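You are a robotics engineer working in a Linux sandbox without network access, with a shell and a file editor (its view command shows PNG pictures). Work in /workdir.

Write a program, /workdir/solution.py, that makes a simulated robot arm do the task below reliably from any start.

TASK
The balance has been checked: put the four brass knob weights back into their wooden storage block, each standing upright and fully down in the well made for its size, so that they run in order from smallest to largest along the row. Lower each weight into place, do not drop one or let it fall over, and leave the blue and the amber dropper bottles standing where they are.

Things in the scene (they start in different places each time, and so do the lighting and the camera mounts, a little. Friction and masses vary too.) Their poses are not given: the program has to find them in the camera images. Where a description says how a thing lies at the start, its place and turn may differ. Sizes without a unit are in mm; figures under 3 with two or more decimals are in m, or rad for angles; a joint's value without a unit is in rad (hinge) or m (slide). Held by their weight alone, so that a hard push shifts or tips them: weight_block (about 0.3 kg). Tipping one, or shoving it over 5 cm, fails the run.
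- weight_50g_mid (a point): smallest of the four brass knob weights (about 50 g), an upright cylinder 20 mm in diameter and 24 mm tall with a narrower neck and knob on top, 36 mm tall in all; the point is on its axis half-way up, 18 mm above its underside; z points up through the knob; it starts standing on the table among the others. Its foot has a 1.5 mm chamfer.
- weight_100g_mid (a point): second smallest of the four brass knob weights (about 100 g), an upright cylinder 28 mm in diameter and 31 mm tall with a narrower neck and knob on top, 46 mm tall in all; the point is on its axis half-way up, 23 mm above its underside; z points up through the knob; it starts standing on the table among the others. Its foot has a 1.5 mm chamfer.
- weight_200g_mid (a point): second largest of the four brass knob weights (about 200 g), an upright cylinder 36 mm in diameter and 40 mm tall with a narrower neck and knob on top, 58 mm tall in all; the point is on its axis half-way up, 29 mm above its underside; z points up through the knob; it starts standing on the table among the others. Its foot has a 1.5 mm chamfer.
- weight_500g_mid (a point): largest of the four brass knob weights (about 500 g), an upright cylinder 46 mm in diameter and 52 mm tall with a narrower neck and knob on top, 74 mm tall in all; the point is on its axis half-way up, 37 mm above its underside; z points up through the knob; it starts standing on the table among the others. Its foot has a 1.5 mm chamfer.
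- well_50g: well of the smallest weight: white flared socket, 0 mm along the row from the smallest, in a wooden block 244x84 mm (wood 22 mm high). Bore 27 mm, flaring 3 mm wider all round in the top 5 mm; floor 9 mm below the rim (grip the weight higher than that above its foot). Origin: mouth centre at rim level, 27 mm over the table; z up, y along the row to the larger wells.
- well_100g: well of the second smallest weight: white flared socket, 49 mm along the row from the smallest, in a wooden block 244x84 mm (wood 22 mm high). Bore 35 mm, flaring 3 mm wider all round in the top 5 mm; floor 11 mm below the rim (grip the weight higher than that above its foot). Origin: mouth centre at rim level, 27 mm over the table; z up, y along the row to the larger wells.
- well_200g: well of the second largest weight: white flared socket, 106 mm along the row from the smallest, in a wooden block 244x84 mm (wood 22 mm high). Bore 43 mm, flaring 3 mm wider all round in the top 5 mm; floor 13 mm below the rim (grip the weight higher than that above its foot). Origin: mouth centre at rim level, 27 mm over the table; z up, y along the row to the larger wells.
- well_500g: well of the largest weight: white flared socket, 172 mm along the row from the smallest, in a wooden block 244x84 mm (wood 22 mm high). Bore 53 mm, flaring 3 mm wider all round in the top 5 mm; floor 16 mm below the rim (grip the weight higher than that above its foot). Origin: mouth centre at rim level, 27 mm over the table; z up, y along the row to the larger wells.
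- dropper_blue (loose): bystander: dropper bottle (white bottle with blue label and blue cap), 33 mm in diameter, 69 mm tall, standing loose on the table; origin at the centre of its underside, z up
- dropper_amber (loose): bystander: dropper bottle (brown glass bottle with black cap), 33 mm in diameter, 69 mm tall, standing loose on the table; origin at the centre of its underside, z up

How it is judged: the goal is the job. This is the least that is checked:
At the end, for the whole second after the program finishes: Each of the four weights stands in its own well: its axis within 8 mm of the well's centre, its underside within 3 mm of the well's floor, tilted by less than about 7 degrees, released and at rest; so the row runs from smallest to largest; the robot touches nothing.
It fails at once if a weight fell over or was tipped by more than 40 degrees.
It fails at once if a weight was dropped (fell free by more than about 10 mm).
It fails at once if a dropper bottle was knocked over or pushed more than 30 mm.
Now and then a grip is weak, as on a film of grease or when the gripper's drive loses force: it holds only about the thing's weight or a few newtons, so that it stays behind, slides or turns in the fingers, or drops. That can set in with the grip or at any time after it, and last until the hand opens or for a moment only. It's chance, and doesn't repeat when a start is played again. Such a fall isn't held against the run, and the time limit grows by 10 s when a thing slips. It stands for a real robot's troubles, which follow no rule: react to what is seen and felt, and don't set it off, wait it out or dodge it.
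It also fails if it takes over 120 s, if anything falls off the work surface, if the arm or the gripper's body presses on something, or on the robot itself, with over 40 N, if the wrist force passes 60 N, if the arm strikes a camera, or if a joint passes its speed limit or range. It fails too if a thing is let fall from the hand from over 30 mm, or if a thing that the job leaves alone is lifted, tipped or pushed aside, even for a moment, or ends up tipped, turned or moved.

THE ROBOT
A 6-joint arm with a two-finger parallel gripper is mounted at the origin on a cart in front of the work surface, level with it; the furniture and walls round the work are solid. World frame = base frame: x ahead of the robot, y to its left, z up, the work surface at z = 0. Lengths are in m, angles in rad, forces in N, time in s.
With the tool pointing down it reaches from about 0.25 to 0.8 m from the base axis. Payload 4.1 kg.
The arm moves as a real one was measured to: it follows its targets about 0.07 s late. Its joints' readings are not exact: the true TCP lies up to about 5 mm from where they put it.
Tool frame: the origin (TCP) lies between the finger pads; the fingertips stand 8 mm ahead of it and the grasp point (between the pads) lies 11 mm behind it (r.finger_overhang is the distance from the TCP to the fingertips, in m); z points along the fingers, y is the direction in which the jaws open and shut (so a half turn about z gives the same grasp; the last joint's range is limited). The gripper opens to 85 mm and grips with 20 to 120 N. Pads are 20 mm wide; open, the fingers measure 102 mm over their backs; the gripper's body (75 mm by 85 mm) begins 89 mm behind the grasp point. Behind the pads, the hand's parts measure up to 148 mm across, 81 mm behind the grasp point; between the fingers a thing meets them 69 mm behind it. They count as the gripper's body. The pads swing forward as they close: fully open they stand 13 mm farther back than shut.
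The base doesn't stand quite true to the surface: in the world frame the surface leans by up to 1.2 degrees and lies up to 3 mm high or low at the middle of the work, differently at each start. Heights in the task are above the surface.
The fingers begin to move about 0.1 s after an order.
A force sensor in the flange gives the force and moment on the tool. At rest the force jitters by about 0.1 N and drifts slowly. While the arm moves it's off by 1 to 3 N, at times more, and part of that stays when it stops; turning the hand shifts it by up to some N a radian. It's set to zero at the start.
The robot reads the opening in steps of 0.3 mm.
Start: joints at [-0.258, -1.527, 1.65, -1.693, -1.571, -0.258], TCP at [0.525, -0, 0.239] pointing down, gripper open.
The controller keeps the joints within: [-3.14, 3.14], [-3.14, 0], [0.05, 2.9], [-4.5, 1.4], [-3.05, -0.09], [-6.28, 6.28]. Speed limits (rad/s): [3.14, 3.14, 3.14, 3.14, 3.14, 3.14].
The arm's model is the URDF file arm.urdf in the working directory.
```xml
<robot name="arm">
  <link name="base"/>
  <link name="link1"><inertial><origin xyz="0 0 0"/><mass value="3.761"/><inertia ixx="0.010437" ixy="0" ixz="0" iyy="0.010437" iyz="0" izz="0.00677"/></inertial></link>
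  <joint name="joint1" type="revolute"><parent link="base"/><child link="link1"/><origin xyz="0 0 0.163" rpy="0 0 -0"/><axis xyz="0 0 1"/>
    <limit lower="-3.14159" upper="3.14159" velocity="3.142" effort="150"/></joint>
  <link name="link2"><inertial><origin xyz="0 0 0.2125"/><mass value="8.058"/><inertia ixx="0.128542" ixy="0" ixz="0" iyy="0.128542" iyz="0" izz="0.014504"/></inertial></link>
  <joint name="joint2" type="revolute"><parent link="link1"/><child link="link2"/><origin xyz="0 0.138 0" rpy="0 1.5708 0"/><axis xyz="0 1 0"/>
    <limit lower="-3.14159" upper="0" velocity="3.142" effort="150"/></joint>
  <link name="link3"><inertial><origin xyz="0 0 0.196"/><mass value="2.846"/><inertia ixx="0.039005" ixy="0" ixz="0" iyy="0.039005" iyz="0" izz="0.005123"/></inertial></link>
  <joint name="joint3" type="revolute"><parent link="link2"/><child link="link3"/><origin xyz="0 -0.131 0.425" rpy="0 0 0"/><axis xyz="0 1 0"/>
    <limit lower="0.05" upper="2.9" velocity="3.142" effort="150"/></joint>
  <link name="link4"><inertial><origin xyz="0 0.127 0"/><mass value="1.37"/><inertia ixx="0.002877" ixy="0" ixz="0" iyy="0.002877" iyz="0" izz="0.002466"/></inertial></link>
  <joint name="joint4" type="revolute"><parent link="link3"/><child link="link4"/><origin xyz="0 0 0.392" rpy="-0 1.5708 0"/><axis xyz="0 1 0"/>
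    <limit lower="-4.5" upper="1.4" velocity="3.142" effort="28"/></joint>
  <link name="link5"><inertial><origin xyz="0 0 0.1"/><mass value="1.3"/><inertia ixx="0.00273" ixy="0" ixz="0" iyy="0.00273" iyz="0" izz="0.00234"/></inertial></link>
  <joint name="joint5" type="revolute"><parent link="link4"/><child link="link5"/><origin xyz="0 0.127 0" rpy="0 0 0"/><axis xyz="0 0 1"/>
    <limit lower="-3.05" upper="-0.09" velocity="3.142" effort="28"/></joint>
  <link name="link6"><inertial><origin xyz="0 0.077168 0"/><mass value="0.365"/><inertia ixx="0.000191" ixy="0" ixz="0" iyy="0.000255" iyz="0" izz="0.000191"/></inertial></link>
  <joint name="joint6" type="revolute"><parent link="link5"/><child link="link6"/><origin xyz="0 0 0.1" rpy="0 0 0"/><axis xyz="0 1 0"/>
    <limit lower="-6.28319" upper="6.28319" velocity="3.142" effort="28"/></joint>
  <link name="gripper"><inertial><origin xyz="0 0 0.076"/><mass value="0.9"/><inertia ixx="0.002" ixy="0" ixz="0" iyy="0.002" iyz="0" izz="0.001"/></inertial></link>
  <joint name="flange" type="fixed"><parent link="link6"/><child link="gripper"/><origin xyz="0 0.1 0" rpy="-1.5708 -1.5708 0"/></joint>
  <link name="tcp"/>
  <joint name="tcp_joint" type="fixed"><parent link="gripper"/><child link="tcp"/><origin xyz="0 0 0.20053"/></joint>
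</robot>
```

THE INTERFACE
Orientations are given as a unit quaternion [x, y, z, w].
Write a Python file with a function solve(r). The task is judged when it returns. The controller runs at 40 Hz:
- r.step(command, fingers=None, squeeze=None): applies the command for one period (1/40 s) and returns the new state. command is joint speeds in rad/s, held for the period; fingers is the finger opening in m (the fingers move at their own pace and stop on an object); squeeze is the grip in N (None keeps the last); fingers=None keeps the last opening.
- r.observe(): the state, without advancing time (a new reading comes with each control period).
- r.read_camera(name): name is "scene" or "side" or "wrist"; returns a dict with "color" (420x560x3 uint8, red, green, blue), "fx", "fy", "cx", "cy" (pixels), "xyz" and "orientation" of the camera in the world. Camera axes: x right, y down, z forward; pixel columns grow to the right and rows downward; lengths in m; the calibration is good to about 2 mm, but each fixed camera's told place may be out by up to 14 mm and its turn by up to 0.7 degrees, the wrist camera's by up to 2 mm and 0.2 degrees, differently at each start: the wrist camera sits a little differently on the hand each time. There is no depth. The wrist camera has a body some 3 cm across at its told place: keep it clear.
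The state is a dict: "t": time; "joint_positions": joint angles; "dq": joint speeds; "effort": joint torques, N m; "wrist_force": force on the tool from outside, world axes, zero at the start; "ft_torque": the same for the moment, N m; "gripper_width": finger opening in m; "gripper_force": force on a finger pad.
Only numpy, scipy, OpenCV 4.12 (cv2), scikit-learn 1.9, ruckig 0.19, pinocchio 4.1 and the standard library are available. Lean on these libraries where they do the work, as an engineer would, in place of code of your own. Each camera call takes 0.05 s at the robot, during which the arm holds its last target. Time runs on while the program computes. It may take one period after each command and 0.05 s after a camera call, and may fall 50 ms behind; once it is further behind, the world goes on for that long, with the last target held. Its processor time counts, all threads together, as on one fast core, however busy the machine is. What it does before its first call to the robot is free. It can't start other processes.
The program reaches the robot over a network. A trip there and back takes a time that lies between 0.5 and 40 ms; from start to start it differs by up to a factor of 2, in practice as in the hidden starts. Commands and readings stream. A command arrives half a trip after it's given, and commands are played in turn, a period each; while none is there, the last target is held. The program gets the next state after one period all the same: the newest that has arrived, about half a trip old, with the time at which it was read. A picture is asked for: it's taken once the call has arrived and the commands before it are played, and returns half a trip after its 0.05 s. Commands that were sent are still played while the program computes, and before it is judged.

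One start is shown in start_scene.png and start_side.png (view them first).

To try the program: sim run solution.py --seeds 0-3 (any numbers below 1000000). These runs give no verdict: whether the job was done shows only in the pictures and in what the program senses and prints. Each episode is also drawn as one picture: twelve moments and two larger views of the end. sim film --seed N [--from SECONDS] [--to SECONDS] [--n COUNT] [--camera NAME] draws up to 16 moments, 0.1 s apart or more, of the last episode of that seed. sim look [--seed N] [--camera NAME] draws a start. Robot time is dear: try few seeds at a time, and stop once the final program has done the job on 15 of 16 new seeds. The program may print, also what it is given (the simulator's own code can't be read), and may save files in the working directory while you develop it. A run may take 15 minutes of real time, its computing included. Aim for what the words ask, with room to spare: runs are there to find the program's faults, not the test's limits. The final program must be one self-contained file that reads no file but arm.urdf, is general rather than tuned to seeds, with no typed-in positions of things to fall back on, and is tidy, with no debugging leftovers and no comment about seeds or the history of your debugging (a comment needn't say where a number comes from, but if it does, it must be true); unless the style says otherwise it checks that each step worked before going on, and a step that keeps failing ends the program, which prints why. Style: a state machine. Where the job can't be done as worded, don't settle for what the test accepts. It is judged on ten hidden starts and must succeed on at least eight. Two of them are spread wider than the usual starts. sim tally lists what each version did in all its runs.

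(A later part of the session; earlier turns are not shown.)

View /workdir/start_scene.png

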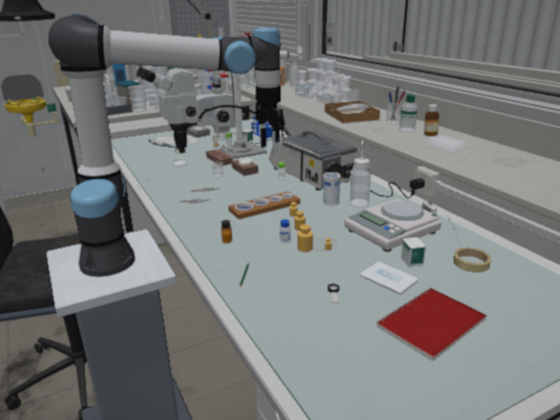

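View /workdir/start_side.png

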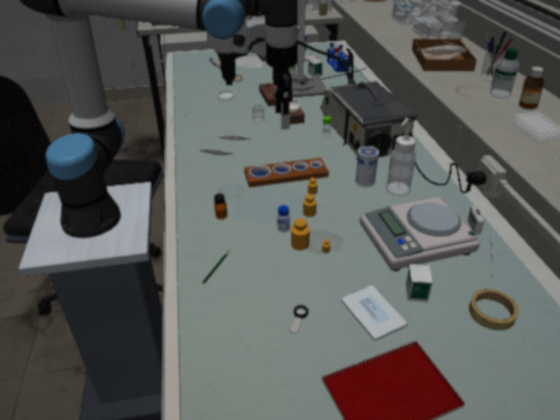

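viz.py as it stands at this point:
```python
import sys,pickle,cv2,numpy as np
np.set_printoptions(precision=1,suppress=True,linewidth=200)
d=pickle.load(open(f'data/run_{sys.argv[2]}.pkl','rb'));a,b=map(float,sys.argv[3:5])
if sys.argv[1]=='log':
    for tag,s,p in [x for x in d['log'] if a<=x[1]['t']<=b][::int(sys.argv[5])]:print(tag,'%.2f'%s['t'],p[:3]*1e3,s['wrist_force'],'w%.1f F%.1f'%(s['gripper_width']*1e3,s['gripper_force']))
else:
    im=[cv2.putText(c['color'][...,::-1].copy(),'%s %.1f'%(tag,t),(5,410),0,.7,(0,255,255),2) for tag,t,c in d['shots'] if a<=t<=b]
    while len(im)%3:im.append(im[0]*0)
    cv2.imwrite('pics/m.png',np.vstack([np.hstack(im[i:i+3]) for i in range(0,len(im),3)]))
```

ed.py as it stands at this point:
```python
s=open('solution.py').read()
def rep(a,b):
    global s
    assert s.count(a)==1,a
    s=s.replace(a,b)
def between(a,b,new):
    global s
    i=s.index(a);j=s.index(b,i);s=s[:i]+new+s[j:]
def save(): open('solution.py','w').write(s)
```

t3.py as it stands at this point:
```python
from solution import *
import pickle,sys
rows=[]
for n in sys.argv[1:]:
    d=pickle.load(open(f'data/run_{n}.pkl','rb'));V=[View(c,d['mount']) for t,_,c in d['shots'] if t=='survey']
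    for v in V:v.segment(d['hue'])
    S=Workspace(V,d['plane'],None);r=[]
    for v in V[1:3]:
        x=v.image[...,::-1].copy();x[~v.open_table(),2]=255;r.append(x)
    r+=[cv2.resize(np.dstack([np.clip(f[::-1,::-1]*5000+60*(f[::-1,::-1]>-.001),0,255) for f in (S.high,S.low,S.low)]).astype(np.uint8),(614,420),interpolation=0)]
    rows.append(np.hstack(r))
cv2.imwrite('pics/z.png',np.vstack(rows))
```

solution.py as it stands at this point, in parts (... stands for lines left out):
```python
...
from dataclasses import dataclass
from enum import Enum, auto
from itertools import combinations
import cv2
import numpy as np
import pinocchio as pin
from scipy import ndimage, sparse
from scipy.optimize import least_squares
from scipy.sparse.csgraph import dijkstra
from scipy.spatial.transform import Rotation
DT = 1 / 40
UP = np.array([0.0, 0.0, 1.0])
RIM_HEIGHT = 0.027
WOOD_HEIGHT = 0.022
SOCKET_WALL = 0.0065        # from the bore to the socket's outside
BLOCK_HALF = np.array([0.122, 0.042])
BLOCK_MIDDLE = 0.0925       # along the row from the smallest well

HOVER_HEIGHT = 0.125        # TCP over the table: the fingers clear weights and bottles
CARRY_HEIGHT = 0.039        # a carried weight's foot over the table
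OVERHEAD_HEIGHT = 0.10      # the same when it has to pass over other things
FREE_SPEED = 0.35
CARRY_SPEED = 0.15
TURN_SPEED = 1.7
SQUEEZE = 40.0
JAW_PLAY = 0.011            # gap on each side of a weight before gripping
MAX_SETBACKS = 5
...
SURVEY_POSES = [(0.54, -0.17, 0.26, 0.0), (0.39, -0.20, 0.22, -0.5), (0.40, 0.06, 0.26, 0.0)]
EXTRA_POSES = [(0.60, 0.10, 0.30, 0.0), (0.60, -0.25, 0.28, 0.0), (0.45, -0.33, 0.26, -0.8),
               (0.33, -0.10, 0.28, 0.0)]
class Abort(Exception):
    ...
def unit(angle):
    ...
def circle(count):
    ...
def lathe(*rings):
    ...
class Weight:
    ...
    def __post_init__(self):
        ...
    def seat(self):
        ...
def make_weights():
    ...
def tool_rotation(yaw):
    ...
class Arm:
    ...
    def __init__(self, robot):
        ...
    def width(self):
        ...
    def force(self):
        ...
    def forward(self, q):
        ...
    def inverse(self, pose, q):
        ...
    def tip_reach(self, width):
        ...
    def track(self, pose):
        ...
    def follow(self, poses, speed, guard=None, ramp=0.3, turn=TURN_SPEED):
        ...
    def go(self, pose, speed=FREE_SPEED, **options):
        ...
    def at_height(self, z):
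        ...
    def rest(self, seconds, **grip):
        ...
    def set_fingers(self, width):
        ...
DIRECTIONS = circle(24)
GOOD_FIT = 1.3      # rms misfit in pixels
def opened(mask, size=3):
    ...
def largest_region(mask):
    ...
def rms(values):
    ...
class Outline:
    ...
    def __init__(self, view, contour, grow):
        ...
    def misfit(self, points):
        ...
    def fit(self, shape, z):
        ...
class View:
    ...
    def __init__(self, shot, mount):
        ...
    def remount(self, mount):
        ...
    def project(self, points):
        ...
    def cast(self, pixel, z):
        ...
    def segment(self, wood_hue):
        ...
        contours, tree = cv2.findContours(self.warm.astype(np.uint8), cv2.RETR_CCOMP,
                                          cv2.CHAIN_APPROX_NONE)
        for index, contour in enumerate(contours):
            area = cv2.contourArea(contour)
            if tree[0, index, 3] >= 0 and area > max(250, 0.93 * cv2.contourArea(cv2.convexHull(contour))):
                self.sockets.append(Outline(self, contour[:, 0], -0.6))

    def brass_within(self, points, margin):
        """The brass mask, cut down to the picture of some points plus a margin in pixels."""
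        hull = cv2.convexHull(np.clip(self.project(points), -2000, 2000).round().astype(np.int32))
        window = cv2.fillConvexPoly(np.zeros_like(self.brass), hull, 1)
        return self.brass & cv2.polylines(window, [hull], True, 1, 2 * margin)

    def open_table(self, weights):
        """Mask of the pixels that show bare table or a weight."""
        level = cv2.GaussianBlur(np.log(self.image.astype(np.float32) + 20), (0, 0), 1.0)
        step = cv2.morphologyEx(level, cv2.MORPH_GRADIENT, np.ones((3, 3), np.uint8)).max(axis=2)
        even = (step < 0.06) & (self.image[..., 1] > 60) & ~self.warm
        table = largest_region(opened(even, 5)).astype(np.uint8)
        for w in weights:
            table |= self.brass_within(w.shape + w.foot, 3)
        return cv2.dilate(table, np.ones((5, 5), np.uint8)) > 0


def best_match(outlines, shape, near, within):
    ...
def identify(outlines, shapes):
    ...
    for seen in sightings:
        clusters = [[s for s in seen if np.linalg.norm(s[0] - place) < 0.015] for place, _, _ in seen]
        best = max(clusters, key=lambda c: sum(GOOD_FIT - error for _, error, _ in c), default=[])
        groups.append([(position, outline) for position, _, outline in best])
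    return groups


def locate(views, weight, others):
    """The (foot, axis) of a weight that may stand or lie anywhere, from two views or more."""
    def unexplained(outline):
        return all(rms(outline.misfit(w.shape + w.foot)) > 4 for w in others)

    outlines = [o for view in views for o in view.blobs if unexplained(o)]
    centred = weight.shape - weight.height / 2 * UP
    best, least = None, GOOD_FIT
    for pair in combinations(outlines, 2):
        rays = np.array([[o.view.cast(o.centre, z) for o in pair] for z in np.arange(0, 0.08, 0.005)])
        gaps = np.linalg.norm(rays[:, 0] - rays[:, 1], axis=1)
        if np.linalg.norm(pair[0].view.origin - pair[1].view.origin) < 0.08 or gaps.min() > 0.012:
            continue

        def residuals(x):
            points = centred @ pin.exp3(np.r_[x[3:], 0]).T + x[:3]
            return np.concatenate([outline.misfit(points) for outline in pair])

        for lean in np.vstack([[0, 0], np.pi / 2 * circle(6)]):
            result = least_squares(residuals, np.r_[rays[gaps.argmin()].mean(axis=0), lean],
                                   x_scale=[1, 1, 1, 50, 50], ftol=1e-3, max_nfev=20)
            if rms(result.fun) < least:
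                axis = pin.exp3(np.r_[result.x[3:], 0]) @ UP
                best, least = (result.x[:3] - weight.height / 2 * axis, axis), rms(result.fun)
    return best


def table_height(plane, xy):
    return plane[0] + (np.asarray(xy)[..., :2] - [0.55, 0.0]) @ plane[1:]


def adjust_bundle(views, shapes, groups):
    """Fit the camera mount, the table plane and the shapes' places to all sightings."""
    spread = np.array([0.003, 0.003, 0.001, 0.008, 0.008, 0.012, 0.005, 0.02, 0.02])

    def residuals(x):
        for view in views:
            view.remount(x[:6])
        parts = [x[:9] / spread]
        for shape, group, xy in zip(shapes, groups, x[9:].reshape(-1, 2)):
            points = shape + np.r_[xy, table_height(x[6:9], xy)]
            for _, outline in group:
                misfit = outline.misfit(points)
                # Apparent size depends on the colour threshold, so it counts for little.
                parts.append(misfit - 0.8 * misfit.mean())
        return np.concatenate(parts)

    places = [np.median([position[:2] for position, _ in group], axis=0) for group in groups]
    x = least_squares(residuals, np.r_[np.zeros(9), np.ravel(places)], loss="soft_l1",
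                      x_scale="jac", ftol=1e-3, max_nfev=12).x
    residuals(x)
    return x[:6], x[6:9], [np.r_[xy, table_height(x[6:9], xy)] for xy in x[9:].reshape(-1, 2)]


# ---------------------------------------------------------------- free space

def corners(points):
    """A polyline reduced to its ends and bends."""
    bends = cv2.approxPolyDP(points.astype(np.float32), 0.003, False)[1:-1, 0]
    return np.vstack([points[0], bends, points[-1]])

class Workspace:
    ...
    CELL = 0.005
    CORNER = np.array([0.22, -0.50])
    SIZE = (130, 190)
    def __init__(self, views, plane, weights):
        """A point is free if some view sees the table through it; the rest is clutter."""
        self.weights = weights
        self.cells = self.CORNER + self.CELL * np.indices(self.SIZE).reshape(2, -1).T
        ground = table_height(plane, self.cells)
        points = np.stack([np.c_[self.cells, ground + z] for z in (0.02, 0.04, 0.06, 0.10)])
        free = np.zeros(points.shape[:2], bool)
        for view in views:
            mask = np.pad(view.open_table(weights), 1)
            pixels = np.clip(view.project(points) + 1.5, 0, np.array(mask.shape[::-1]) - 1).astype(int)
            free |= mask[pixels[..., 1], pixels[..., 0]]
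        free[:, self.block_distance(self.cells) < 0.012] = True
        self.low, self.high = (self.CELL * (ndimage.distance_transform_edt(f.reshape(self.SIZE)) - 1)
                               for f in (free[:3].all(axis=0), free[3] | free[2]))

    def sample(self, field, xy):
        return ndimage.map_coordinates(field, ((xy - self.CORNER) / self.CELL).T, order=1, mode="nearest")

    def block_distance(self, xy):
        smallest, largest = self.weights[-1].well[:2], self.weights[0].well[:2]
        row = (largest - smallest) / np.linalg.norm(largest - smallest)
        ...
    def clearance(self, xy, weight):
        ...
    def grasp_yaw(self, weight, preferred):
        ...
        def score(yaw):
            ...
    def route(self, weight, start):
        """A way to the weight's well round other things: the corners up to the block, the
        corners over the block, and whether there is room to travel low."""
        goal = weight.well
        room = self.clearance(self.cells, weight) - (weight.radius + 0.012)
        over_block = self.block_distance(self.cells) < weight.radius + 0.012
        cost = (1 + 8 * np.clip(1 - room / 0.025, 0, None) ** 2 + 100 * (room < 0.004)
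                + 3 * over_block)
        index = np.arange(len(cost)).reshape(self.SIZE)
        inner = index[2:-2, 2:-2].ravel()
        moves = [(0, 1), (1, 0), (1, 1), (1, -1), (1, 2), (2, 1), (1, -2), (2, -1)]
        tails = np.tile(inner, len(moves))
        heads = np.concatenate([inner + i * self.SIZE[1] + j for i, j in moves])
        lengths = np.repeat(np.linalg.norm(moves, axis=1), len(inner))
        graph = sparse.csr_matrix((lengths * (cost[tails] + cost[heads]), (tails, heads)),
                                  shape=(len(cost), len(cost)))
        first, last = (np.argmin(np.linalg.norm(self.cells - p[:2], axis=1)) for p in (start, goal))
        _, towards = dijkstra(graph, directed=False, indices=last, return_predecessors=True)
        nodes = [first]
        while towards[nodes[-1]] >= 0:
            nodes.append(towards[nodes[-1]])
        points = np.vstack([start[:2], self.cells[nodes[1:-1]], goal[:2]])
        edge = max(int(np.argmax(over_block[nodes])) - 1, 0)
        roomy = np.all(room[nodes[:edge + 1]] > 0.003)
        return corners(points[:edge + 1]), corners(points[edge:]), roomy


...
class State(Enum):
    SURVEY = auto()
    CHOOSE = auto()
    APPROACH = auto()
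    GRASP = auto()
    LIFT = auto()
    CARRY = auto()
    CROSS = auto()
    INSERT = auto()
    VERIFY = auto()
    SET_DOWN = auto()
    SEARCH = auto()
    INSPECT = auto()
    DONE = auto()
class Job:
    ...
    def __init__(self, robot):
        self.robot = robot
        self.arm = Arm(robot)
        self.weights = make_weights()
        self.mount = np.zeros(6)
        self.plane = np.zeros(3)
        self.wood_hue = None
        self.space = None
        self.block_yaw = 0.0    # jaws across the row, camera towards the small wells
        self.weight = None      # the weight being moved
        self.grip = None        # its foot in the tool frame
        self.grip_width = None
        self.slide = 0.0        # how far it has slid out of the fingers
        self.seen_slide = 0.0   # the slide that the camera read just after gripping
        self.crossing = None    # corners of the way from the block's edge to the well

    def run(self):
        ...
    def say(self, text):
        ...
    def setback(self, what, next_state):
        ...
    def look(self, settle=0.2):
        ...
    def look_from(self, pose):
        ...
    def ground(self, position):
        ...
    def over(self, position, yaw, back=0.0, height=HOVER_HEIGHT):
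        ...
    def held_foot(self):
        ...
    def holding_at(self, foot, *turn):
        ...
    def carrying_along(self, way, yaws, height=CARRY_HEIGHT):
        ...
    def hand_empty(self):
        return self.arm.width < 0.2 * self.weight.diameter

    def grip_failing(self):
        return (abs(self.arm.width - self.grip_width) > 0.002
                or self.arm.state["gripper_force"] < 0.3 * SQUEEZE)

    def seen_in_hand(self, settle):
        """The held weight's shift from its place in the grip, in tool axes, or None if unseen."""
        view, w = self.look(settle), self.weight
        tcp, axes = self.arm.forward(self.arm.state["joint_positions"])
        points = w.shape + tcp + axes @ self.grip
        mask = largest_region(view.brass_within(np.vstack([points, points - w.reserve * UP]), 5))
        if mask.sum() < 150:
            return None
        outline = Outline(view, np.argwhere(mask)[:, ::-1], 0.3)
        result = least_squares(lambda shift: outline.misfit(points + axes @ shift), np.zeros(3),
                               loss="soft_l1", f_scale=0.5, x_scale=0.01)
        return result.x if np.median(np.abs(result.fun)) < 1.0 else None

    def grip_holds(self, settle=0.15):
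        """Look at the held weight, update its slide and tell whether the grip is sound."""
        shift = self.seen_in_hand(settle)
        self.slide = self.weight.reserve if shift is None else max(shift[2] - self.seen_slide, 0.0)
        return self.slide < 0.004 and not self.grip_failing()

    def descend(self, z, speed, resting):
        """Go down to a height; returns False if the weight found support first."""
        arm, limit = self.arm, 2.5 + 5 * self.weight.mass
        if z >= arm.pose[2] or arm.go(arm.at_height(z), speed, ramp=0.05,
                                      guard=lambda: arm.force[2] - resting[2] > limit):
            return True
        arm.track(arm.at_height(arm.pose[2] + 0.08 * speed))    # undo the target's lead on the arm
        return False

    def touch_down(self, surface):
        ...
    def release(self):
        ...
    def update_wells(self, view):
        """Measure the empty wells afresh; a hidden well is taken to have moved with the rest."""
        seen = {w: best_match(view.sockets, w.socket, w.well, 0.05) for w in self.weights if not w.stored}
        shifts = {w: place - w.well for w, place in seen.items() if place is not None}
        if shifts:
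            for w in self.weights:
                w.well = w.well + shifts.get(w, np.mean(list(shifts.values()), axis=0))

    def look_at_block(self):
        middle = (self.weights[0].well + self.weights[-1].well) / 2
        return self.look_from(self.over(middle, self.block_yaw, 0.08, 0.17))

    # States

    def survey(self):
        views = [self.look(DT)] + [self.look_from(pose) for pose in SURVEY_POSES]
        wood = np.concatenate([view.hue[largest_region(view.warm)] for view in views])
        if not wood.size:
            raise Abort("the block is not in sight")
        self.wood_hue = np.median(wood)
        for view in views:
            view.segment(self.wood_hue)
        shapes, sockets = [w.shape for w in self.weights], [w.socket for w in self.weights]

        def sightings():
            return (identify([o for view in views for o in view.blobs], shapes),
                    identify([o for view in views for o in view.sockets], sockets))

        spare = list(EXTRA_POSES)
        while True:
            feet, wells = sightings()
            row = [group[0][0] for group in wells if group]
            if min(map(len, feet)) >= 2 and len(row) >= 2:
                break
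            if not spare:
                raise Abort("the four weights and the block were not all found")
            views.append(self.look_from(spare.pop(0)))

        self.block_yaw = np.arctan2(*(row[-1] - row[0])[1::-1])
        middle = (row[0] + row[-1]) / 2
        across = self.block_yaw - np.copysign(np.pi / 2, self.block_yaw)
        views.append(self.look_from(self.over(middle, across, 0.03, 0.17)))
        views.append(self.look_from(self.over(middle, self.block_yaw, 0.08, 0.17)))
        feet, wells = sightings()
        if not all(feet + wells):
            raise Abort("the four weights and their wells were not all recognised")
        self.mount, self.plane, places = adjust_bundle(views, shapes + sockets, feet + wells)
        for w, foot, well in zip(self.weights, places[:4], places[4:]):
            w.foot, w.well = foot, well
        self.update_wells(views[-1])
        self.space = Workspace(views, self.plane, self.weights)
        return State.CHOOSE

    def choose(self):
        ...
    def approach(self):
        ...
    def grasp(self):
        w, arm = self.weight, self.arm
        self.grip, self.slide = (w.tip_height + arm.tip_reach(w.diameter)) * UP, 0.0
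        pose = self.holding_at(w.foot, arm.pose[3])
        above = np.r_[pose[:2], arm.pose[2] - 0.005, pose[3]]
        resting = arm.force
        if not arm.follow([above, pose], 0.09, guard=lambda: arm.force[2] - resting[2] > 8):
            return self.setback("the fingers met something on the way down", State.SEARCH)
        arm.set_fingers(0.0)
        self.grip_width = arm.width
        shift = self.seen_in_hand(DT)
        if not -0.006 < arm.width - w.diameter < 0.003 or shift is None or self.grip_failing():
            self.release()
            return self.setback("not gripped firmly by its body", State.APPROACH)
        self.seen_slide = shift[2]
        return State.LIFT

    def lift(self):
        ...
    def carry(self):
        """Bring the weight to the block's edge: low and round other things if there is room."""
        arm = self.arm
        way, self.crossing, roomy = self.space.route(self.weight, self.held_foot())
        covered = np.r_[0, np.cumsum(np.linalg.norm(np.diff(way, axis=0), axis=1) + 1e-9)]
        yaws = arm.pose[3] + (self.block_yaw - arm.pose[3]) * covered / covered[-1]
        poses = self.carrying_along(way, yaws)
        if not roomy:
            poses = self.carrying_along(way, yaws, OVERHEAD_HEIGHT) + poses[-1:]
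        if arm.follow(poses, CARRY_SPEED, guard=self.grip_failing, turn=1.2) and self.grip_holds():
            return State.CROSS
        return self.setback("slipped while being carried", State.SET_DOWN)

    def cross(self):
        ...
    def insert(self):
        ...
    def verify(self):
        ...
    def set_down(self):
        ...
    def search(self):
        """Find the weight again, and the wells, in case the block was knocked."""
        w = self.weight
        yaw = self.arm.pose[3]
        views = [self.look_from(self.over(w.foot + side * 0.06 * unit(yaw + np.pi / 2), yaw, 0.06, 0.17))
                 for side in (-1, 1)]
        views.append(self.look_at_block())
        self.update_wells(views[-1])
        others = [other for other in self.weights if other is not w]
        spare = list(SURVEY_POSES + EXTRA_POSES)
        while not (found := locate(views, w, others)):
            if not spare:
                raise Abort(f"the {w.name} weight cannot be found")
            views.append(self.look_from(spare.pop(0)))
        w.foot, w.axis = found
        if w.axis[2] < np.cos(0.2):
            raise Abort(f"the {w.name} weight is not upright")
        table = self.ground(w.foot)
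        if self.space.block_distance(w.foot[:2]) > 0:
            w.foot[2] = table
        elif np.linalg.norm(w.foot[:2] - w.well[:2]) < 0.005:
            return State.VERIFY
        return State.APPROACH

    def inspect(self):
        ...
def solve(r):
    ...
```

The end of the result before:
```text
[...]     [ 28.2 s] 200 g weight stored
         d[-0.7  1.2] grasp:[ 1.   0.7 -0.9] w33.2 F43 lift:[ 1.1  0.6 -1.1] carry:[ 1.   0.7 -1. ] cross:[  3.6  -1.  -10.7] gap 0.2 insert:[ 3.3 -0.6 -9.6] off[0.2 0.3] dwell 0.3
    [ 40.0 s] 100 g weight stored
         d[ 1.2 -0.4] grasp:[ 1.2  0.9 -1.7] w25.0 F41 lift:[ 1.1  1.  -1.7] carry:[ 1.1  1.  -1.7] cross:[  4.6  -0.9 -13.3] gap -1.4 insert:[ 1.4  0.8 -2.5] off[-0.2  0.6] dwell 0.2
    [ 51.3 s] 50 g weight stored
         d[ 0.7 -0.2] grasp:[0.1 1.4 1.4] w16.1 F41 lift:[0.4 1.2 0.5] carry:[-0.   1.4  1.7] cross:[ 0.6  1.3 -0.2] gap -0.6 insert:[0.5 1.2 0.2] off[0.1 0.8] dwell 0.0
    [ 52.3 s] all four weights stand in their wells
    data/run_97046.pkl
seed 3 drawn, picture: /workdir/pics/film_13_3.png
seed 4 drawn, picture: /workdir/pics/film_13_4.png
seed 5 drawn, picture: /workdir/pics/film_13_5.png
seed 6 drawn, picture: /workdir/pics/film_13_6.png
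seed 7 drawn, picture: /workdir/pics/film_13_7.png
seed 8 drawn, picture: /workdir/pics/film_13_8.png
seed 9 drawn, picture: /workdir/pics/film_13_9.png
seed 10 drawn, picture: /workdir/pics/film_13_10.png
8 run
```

```bash
cd /workdir; python3 viz.py log 78748 39.6 43.4 2; python3 viz.py im 78748 32 50
```

View /workdir/pics/m.png

```text
grasp 39.60 [ 359.2 -300.3  108. ] [-4.3 -2.2  0.1] w50.0 F0.0
grasp 39.65 [ 357.9 -300.   104.5] [-4.3 -2.   1.6] w50.0 F0.0
grasp 39.70 [ 357.3 -299.9  100.5] [-4.5 -2.6  1. ] w50.0 F0.0
grasp 39.75 [ 357.2 -299.9   96.1] [-4.3 -2.4  0.9] w50.0 F0.0
grasp 39.80 [ 357.2 -299.9   91.6] [-4.  -2.5  0.4] w50.0 F0.0
grasp 39.85 [ 357.2 -299.9   87.1] [-4.  -2.2  0.2] w50.0 F0.0
grasp 39.90 [ 357.2 -299.9   82.6] [-3.7 -1.9  0.3] w50.0 F0.0
grasp 39.95 [ 357.2 -299.9   78.1] [-3.9 -1.4  1.6] w50.0 F0.0
grasp 40.00 [ 357.2 -299.9   73.6] [-3.4 -2.2  0.5] w50.0 F0.0
grasp 40.05 [ 357.2 -299.9   69.1] [-2.9 -2.2  1.1] w50.0 F0.0
grasp 40.10 [ 357.2 -299.9   64.6] [-3.5 -1.8  0.2] w50.0 F0.0
grasp 40.15 [ 357.2 -299.9   60.1] [-4.2 -1.3  0. ] w50.0 F0.0
grasp 40.20 [ 357.2 -299.9   55.6] [-3.7 -1.   0.6] w50.0 F0.0
grasp 40.25 [ 357.2 -299.9   51.1] [-3.6 -1.2  0.8] w50.0 F0.0
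grasp 40.30 [ 357.2 -299.9   46.6] [-4.3 -2.  -0. ] w50.0 F0.0
grasp 40.35 [ 357.2 -299.9   42.1] [-3.4 -2.7  0.9] w50.0 F0.0
grasp 40.40 [ 357.2 -299.9   37.6] [-3.8 -3.2 -0.1] w50.0 F0.0
grasp 40.45 [ 357.2 -299.9   33.1] [-4.5 -2.4  0.2] w50.0 F0.0
grasp 40.50 [ 357.2 -299.9   28.6] [-3.6 -2.9 -0.2] w50.0 F0.0
grasp 40.55 [ 357.2 -299.9   24.3] [-3.1 -1.3 -0.2] w50.0 F0.0
grasp 40.60 [ 357.2 -299.9   20.8] [-3.9 -1.8 -0.9] w50.0 F0.0
grasp 40.65 [ 357.2 -299.9   18.1] [-4.4 -1.5 -0. ] w50.0 F0.0
grasp 40.70 [ 357.2 -299.9   16.2] [-3.6 -1.8  0.1] w50.0 F0.0
grasp 40.75 [ 357.2 -299.9   15.2] [-3.7 -2.1 -0.2] w50.0 F0.0
grasp 40.80 [ 357.2 -299.9   14.9] [-3.5 -1.7 -0.4] w50.0 F0.0
grasp 40.85 [ 357.2 -299.9   14.8] [-3.5 -2.   0. ] w50.0 F0.0
grasp 40.90 [ 357.2 -299.9   14.8] [-3.6 -1.8  0.1] w50.0 F0.0
grasp 40.95 [ 357.2 -299.9   14.8] [-3.7 -1.8 -0. ] w44.1 F0.0
grasp 41.00 [ 357.2 -299.9   14.8] [-3.6 -2.   0. ] w36.5 F0.0
grasp 41.05 [ 357.2 -299.9   14.8] [-3.6 -1.9  0.1] w29.0 F0.0
grasp 41.10 [ 357.2 -299.9   14.8] [-4.2 -1.   8. ] w25.0 F41.0
grasp 41.15 [ 357.2 -299.9   14.8] [-4.2 -1.4  7.5] w25.0 F41.0
grasp 41.20 [ 357.2 -299.9   14.8] [-4.2 -1.3  7.2] w25.0 F41.0
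grasp 41.25 [ 357.2 -299.9   14.8] [-3.3 -1.6  5.7] w25.0 F40.8
lift 41.35 [ 357.2 -299.9   14.8] [-3.7 -2.3  0.9] w27.3 F6.2
set_down 41.45 [ 357.2 -299.9   14.9] [-3.5 -2.1  0.3] w27.6 F5.2
set_down 41.50 [ 357.2 -299.9   14.9] [-3.5 -2.3  0.9] w27.6 F5.0
set_down 41.55 [ 357.2 -299.9   14.9] [-3.6 -2.1  0.9] w27.6 F5.0
set_down 41.60 [ 357.2 -299.9   14.8] [-3.7 -2.   1.1] w27.6 F5.0
set_down 41.65 [ 357.2 -299.9   14.5] [-3.8 -1.8  1. ] w27.6 F5.0
set_down 41.70 [ 357.2 -299.9   14.1] [-3.3 -2.2  0.5] w27.6 F5.0
set_down 41.75 [ 357.2 -299.9   13.7] [-3.7 -2.   0.6] w27.6 F5.1
set_down 41.80 [ 357.2 -299.9   13.3] [-3.4 -2.2  0.4] w27.6 F5.1
set_down 41.85 [ 357.2 -299.9   12.9] [-3.6 -2.3  0.6] w27.6 F5.2
set_down 41.90 [ 357.2 -299.9   12.5] [-3.4 -2.2  0.1] w27.6 F5.0
set_down 41.95 [ 357.2 -299.9   12.1] [-3.7 -2.1  0.4] w27.6 F5.0
set_down 42.00 [ 357.2 -299.9   11.7] [-3.5 -2.   0.3] w27.6 F5.0
set_down 42.05 [ 357.2 -299.9   11.3] [-3.5 -2.   0.3] w27.6 F5.0
set_down 42.10 [ 357.2 -299.9   10.9] [-3.5 -2.   0.5] w27.6 F5.0
set_down 42.15 [ 357.2 -299.9   10.5] [-3.3 -2.2  0.5] w27.6 F5.0
set_down 42.20 [ 357.2 -299.9   10.1] [-3.4 -2.2  0.3] w27.6 F5.0
set_down 42.25 [ 357.2 -299.9    9.9] [-3.7 -2.2  0.5] w27.6 F5.0
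set_down 42.30 [ 357.2 -299.9    9.9] [-3.7 -2.1  0.5] w27.6 F5.0
set_down 42.35 [ 357.2 -299.9    9.9] [-4.  -2.3  0.6] w27.6 F5.0
set_down 42.40 [ 357.2 -299.9    9.9] [-4.  -2.1  0. ] w33.6 F0.0
set_down 42.45 [ 357.2 -299.9    9.9] [-4.1 -2.1 -0. ] w41.1 F0.0
set_down 42.50 [ 357.2 -299.9    9.9] [-3.9 -2.   0.1] w48.4 F0.0
set_down 42.55 [ 357.2 -299.9    9.9] [-3.9 -2.1 -0. ] w50.0 F0.0
set_down 42.60 [ 357.2 -299.9    9.9] [-4.  -2.1  0.1] w50.0 F0.0
set_down 42.65 [ 357.2 -299.9    9.9] [-3.9 -2.1 -0.1] w50.0 F0.0
set_down 42.70 [ 357.2 -299.9    9.9] [-3.6 -2.2  0.1] w50.0 F0.0
search 42.75 [ 357.2 -299.9   10.2] [-3.5 -2.  -0.4] w50.0 F0.0
search 42.80 [ 357.2 -299.9   12.6] [-3.7 -1.5 -1.1] w50.0 F0.0
search 42.85 [ 357.2 -299.9   18.1] [-4.4 -1.9 -1.4] w50.0 F0.0
search 42.90 [ 357.2 -299.9   26.9] [-4.4 -1.8 -1.2] w50.0 F0.0
search 42.95 [ 357.2 -299.9   38.8] [-4.  -1.6 -2.6] w50.0 F0.0
search 43.00 [ 357.2 -299.9   53.9] [-3.1 -1.2 -1.6] w50.0 F0.0
search 43.05 [ 357.3 -299.8   71.1] [-4.4 -1.5  0.1] w50.0 F0.0
search 43.10 [ 358.8 -298.7   87.5] [-4.6 -2.5  1. ] w50.0 F0.0
search 43.15 [ 362.4 -295.9  102.2] [-2.9 -3.   0.6] w50.0 F0.0
search 43.20 [ 368.3 -291.4  115.4] [-3.4 -2.4  0.3] w50.0 F0.0
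search 43.25 [ 376.4 -285.2  126.8] [-3.8 -2.3  0. ] w50.0 F0.0
search 43.30 [ 386.7 -277.3  136.6] [-3.9 -3.5  1.2] w50.0 F0.0
search 43.35 [ 398.  -268.7  144.9] [-3.7 -2.1  0.9] w50.0 F0.0
search 43.40 [ 407.7 -261.3  151.6] [-2.9 -1.  -1. ] w50.0 F0.0
```

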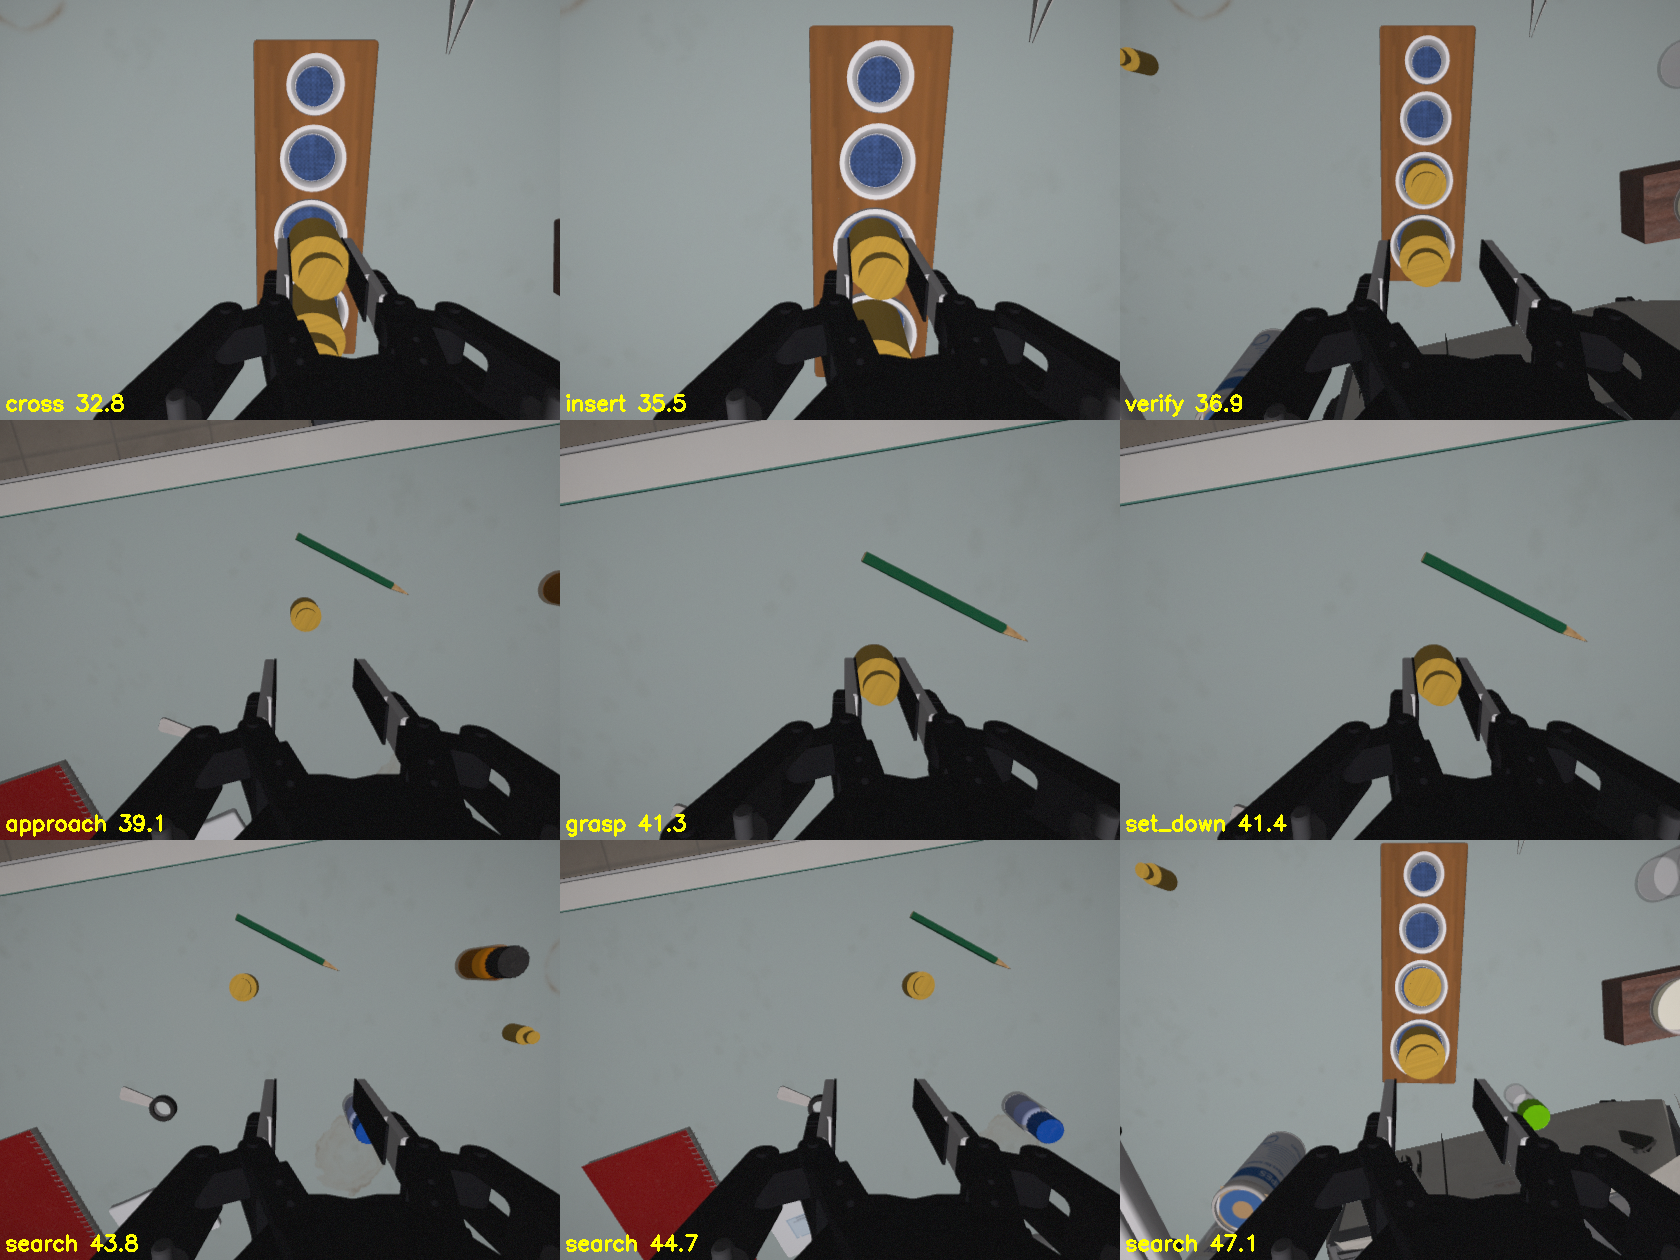

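```bash
cd /workdir; cat > e2.py <<'E'
from ed import *
between("    def brass_within","    def open_table",'''    def window(self, points, margin):
        """Mask of the picture of some points' hull, grown by a margin in pixels."""
        hull = cv2.convexHull(np.clip(self.project(points), -2000, 2000).round().astype(np.int32))
        mask = cv2.fillConvexPoly(np.zeros(self.warm.shape, np.uint8), hull, 1)
        return cv2.polylines(mask, [hull], True, 1, 2 * margin)

    def covers(self, mask, points):
        """Which of the points fall on the mask."""
        padded = np.pad(mask > 0, 1)
        pixels = np.clip(self.project(points) + 1.5, 0, np.array(padded.shape[::-1]) - 1).astype(int)
        return padded[pixels[..., 1], pixels[..., 0]]

''')
rep("self.brass_within(w.shape + w.foot, 3)","self.brass & self.window(w.shape + w.foot, 3)")
between("        points = np.stack([np.c_[self.cells","    def sample",'''        points = np.stack([np.c_[self.cells, ground + z] for z in (0.003, 0.02, 0.04, 0.06, 0.10)])
        free = np.any([view.covers(view.open_table(weights), points) for view in views], axis=0)
        free[:, self.block_distance(self.cells) < 0.012] = True
        self.flat, self.low, self.high = (
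            self.CELL * (ndimage.distance_transform_edt(layer.reshape(self.SIZE)) - 1)
            for layer in (free[0], free[1:4].all(axis=0), free[3] | free[4]))

''')
rep("                + 3 * over_block)","                + 3 * over_block + 3 * (self.flat.ravel() < weight.radius + 0.005))")
between("def locate","def table_height",'''def locate(views, weight, others):
    """The (foot, axis) of a weight that may stand or lie anywhere, from two views or more."""
    outlines = [o for view in views for o in view.blobs
                if all(rms(o.misfit(w.shape + w.foot)) > 4 for w in others)]
    centred = weight.shape - weight.height / 2 * UP
    pairs = []
    for pair in combinations(outlines, 2):
        rays = np.array([[o.view.cast(o.centre, z) for o in pair] for z in np.arange(0, 0.08, 0.005)])
        gaps = np.linalg.norm(rays[:, 0] - rays[:, 1], axis=1)
        if np.linalg.norm(pair[0].view.origin - pair[1].view.origin) > 0.08 and gaps.min() < 0.012:
            pairs.append((pair, rays[gaps.argmin()].mean(axis=0)))

    def fit(middle, lean, stiffness):
        seen = [o for o in outlines if np.linalg.norm(o.view.project(middle) - o.centre) < 10]

        def residuals(x):
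            points = centred @ pin.exp3(np.r_[x[3:], 0]).T + x[:3]
            return np.concatenate([o.misfit(points) for o in seen] + [stiffness * x[3:]])

        result = least_squares(residuals, np.r_[middle, lean], x_scale=[1, 1, 1, 50, 50],
                               loss="soft_l1", ftol=1e-3, max_nfev=20)
        axis = pin.exp3(np.r_[result.x[3:], 0]) @ UP
        error = np.abs(result.fun).mean() if len(seen) > 1 else np.inf
        return error, result.x[:3] - weight.height / 2 * axis, axis

    # Outlines say little about small tilts, so upright is taken whenever it fits well.
    leaning = np.vstack([[0, 0], np.pi / 2 * circle(6)])
    for leans, stiffness, tolerance in ((leaning[:1], 300, 0.6), (leaning, 1, 1.0)):
        fits = [fit(middle, lean, stiffness) for _, middle in pairs for lean in leans]
        error, foot, axis = min(fits, key=lambda f: f[0], default=(np.inf, None, None))
        if error < tolerance:
            return foot, axis
    return None


def shift_in_hand(view, weight, others, foot, axes, expected, spread):
    """A held weight's shift, in tool axes, from a nominal place, or None if it is not seen there.
    The fit is drawn towards the expected shift along the axes with a small spread."""
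    points = weight.shape + foot
    confusing = np.any([view.window(w.shape + w.foot, 5) for w in others], axis=0)
    window = view.window(np.vstack([points, points - weight.reserve * UP]), 8)
    mask = largest_region(view.brass & window & ~confusing)
    extremes = points[(view.project(points) @ DIRECTIONS.T).argmax(axis=0)]
    sides = ~view.covers(confusing, extremes)
    if sides.sum() < 8:
        return expected     # lost against another weight: no sign of a change
    if mask.sum() < 100:
        return None
    outline = Outline(view, np.argwhere(mask)[:, ::-1], 0.3)
    result = least_squares(
        lambda shift: np.r_[outline.misfit(points + axes @ shift)[sides], (shift - expected) / spread],
        expected, loss="soft_l1", f_scale=0.5, x_scale=0.01)
    return result.x if np.median(np.abs(result.fun)) < 1.5 else None


''')
rep("    pairs = []\n","    middles = []\n")
rep("pairs.append((pair, rays[gaps.argmin()].mean(axis=0)))","middles.append(rays[gaps.argmin()].mean(axis=0))")
rep("for _, middle in pairs","for middle in middles")
between("    def seen_in_hand","    def descend",'''    def others(self):
        return [w for w in self.weights if w is not self.weight]

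    def seen_in_hand(self, settle, expected, spread):
        view = self.look(settle)
        tcp, axes = self.arm.forward(self.arm.state["joint_positions"])
        return shift_in_hand(view, self.weight, self.others(), tcp + axes @ self.grip, axes,
                             expected, np.array(spread))

    def grip_holds(self, settle=0.15):
        """Look at the held weight, update its slide and tell whether the grip is sound."""
        shift = self.seen_in_hand(settle, self.first_shift, (0.0002, 0.0002, 0.1))
        self.slide = self.weight.reserve if shift is None else max(shift[2], 0.0)
        return self.slide < 0.004 and not self.grip_failing()

''')
rep("self.seen_in_hand(DT)","self.seen_in_hand(DT, np.zeros(3), (0.1, 0.1, 0.0001))")
rep("self.seen_slide = shift[2]","self.first_shift = shift")
between("        self.seen_slide = 0.0","        self.crossing","        self.first_shift = None  # where the camera saw it in the hand just after gripping\n")
between("    def look_at_block","    # States",'''    def overlook(self, position, yaw, back):
        """Take a picture from high over a place, with the fingers spread out of the way."""
        pose = self.over(position, yaw, back, OVERLOOK_HEIGHT)
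        pose[0] = np.clip(pose[0], *OVERLOOK_X_RANGE)
        if self.arm.pose[2] < self.ground(self.arm.pose) + HOVER_HEIGHT - 0.01:
            self.arm.go(self.over(self.arm.pose[:3], self.arm.pose[3]), 0.2)
        self.arm.rest(DT, fingers=0.085)
        return self.look_from(pose)

    def look_at_block(self):
        return self.overlook((self.weights[0].well + self.weights[-1].well) / 2, self.block_yaw, 0.07)

''')
rep("self.look_from(self.over(middle, across, 0.03, 0.17))","self.overlook(middle, across, 0.03)")
rep("self.look_from(self.over(middle, self.block_yaw, 0.08, 0.17))","self.overlook(middle, self.block_yaw, 0.07)")
between("        yaw = self.arm.pose[3]\n        views = [","        views.append(self.look_at_block",'''        views = [self.overlook(w.foot + [0, side, 0], self.arm.pose[3], 0.06) for side in (-0.10, 0.10)]
''')
rep("        others = [other for other in self.weights if other is not w]\n","")
rep("locate(views, w, others)):","locate(views, w, self.others())):")
rep("CARRY_HEIGHT = 0.039 ","OVERLOOK_HEIGHT = 0.19      # TCP over the table for wide views\nOVERLOOK_X_RANGE = (0.32, 0.70)\nCARRY_HEIGHT = 0.039 ")
save()
E
python3 e2.py; cat > t4.py <<'E'
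from solution import *
import pickle,sys
np.set_printoptions(precision=1,suppress=True,linewidth=200)
o=pickle.load(open('data/probe_0.pkl','rb'));v=View(o[1],np.zeros(6))
for n,b,t in [('wash',(405,190),138),('jar',(371,184),154),('dev',(375,150),112)]:
    p=v.cast(np.array(b),0);z=min(np.arange(0,.4,.005),key=lambda z:abs(v.project(p+z*UP)[1]-t));print(n,p*1e3,z)
class R:
    def observe(s):return dict(joint_positions=np.array([-0.258,-1.527,1.65,-1.693,-1.571,-0.258]))
A=Arm(R())
for n in sys.argv[1:]:
    d=pickle.load(open(f'data/run_{n}.pkl','rb'));V=[(tag,t,View(c,d['mount'])) for tag,t,c in d['shots']];W=make_weights()
    for _,_,v in V:v.segment(d['hue'])
    S=[v for tag,_,v in V if tag=='survey']
    G=identify([o for v in S for o in v.blobs],[w.shape for w in W]);print(n,[len(g) for g in G])
    for w,g,(f,well) in zip(W,G,d['w']):w.foot=np.mean([p for p,_ in g],0);w.foot[2]=table_height(d['plane'],w.foot);w.well=well
    sp=Workspace(S,d['plane'],W);k=0;sv=[]
    for tag,t,v in V:
        if k==4:break
        w=W[k];ot=[x for x in W if x is not w]
        if tag=='verify':w.foot=w.seat;k+=1;print()
        if tag=='search':
            sv.append(v)
            if len(sv)==3:print('\nLOC',np.array(locate(sv,w,ot))*1e3);sv=[]
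        if tag in('grasp','lift','carry','cross','insert','set_down'):
            s=min(d['log'],key=lambda x:abs(x[1]['t']-t-.06))[1];p,ax=A.forward(s['joint_positions']);f=p+ax@UP*(w.tip_height+.008-.013*(w.diameter/.085)**2.5)
            if tag=='grasp':r=e=shift_in_hand(v,w,ot,f,ax,np.zeros(3),np.array([.1,.1,1e-4]));print('room',(sp.clearance(w.foot[None,:2],w)-w.radius-.012)*1e3,w.foot*1e3,sp.route(w,w.foot)[2],end=' ')
            else:r=shift_in_hand(v,w,ot,f,ax,e,np.array([2e-4,2e-4,.1]))
            print(tag,None if r is None else r*1e3,end=' ')
E
python3 t4.py 78748 57722 77336 73593
```

```text
wash [854.8 -17.8   0. ] 0.17
jar [770.6  38.    0. ] 0.1
dev [857.2 236.3   0. ] 0.135
78748 [6, 2, 4, 7]
room [83.8] [640.  -26.8   2.8] True grasp [1.  0.7 0. ] lift [0.8 0.7 0.4] carry [0.9 0.7 0.4] cross [0.8 0.7 0.4] insert [0.9 0.7 0.2] 
room [-2.5] [ 598.3 -351.8   -5.2] False grasp [ 0.1  1.  -0. ] lift [ 0.2  1.  -0.7] carry [ 0.3  1.  -0.9] cross [ 0.3  1.1 -0.3] insert [ 0.3  1.  -1. ] 
room [29.7] [ 359.1 -297.4   -8.2] True grasp [-0.3  1.2 -0. ] set_down [-0.2  1.1 -0.4] 
LOC [[ 356.3 -300.4   -3.9]
 [  -0.3   -0.4 1000. ]]
57722 [6, 2, 2, 6]
room [101.4] [535.7 -33.6   1.9] True grasp [ 0.7  0.3 -0. ] lift [ 0.8  0.3 -0.3] carry [ 0.8  0.3 -0.4] cross [ 0.8  0.3 -0.4] insert [ 0.8  0.3 -0.4] 
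room [-8.] [ 520.3 -358.5    0.8] False grasp [ 0.2  0.3 -0. ] lift [ 0.2  0.3 -0.1] set_down [ 0.3 -1.4  9.3] 
LOC [[ 504.8 -282.5    3.8]
 [   0.3   -0.8 1000. ]]
room [-8.] [ 520.3 -358.5    0.8] False grasp [ 0.3  0.3 -0. ] lift [ 0.3  0.3 -0.1] carry [ 0.4  0.3 -0.2] cross [0.4 0.4 0.1] insert [ 0.3  0.3 -0.1] 
room [20.7] [ 650.  -318.3    0.5] True grasp [0.8 0.2 0. ] lift [0.7 0.2 0.6] carry [0.7 0.2 0.4] cross [ 0.7  0.2 -0.3] insert [ 0.7  0.2 -0.1] 
room [11.9] [ 598.7 -182.4    1.1] True grasp [1.  0.4 0. ] lift [1.  0.4 0.2] carry [ 1.   0.4 -0.2] cross [ 1.   0.4 -0.3] insert [1.  0.4 0.2] 
77336 [3, 3, 4, 4]
room [20.7] [ 496.6 -145.6   -1.1] True grasp [-0.1  0.2  0. ] set_down [-0.2 -0.4 33. ] 
LOC [[ 494.2 -147.8    1.6]
 [   0.7    1.9 1000. ]]
room [20.7] [ 496.6 -145.6   -1.1] True grasp [0.1 0.4 0. ] lift [0.  0.3 0.3] carry [0.1 0.3 0.3] cross [0.1 0.3 0.3] insert [0.1 0.4 0.2] 
room [44.6] [ 490.2 -219.    -0.6] True grasp [-0.1  0.3  0. ] lift [-0.2  0.3  0.4] carry [-0.2  0.3  0.4] cross [-0.1  0.6 -0.4] insert [-0.   0.4 -0.7] 
room [79.7] [525.1 -63.8  -1.9] True grasp [-0.3  0.3  0. ] lift [-0.4  0.3  0.6] carry [-0.4  0.3  0.7] cross [-0.3  0.4  0.1] insert [-0.3  0.4 -0.1] 
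room [21.1] [ 571.2 -243.1   -1.1] True grasp [0.8 0.5 0. ] lift [0.7 0.5 0.8] carry [0.7 0.5 0.7] cross [ 0.7  0.5 -0.2] insert [0.7 0.5 0.6] 
73593 [2, 2, 6, 4]
room [40.6] [ 609.1 -297.2    0.7] True grasp [ 1.3 -0.4  0. ] lift [ 1.2 -0.4  0. ] carry [ 1.2 -0.4  0. ] cross [ 1.2 -0.4 -0. ] insert [ 1.2 -0.4 -0.1] 
room [48.9] [ 416.3 -345.1    4.4] True grasp [ 1.7 -0.4  0. ] lift [ 1.6 -0.4  0.6] carry [ 1.7 -0.3  0.2] cross [ 1.7 -0.4 -0.4] insert [ 1.7 -0.5 -0.7] 
room [21.2] [ 531.6 -197.6    1.5] True grasp [ 1.4 -0.2  0. ] lift [ 1.2 -0.2  0.5] carry [ 1.3 -0.2  0.5] cross [ 1.3 -0.2 -0.5] insert [ 1.3 -0.1 -0.2] 
room [35.8] [ 637.2 -180.3   -0.4] True grasp [ 1.3 -0.   0. ] lift [1.2 0.  0.3] carry [1.2 0.  0.4] cross [ 1.2  0.  -0.4] insert [1.2 0.  0. ]
```

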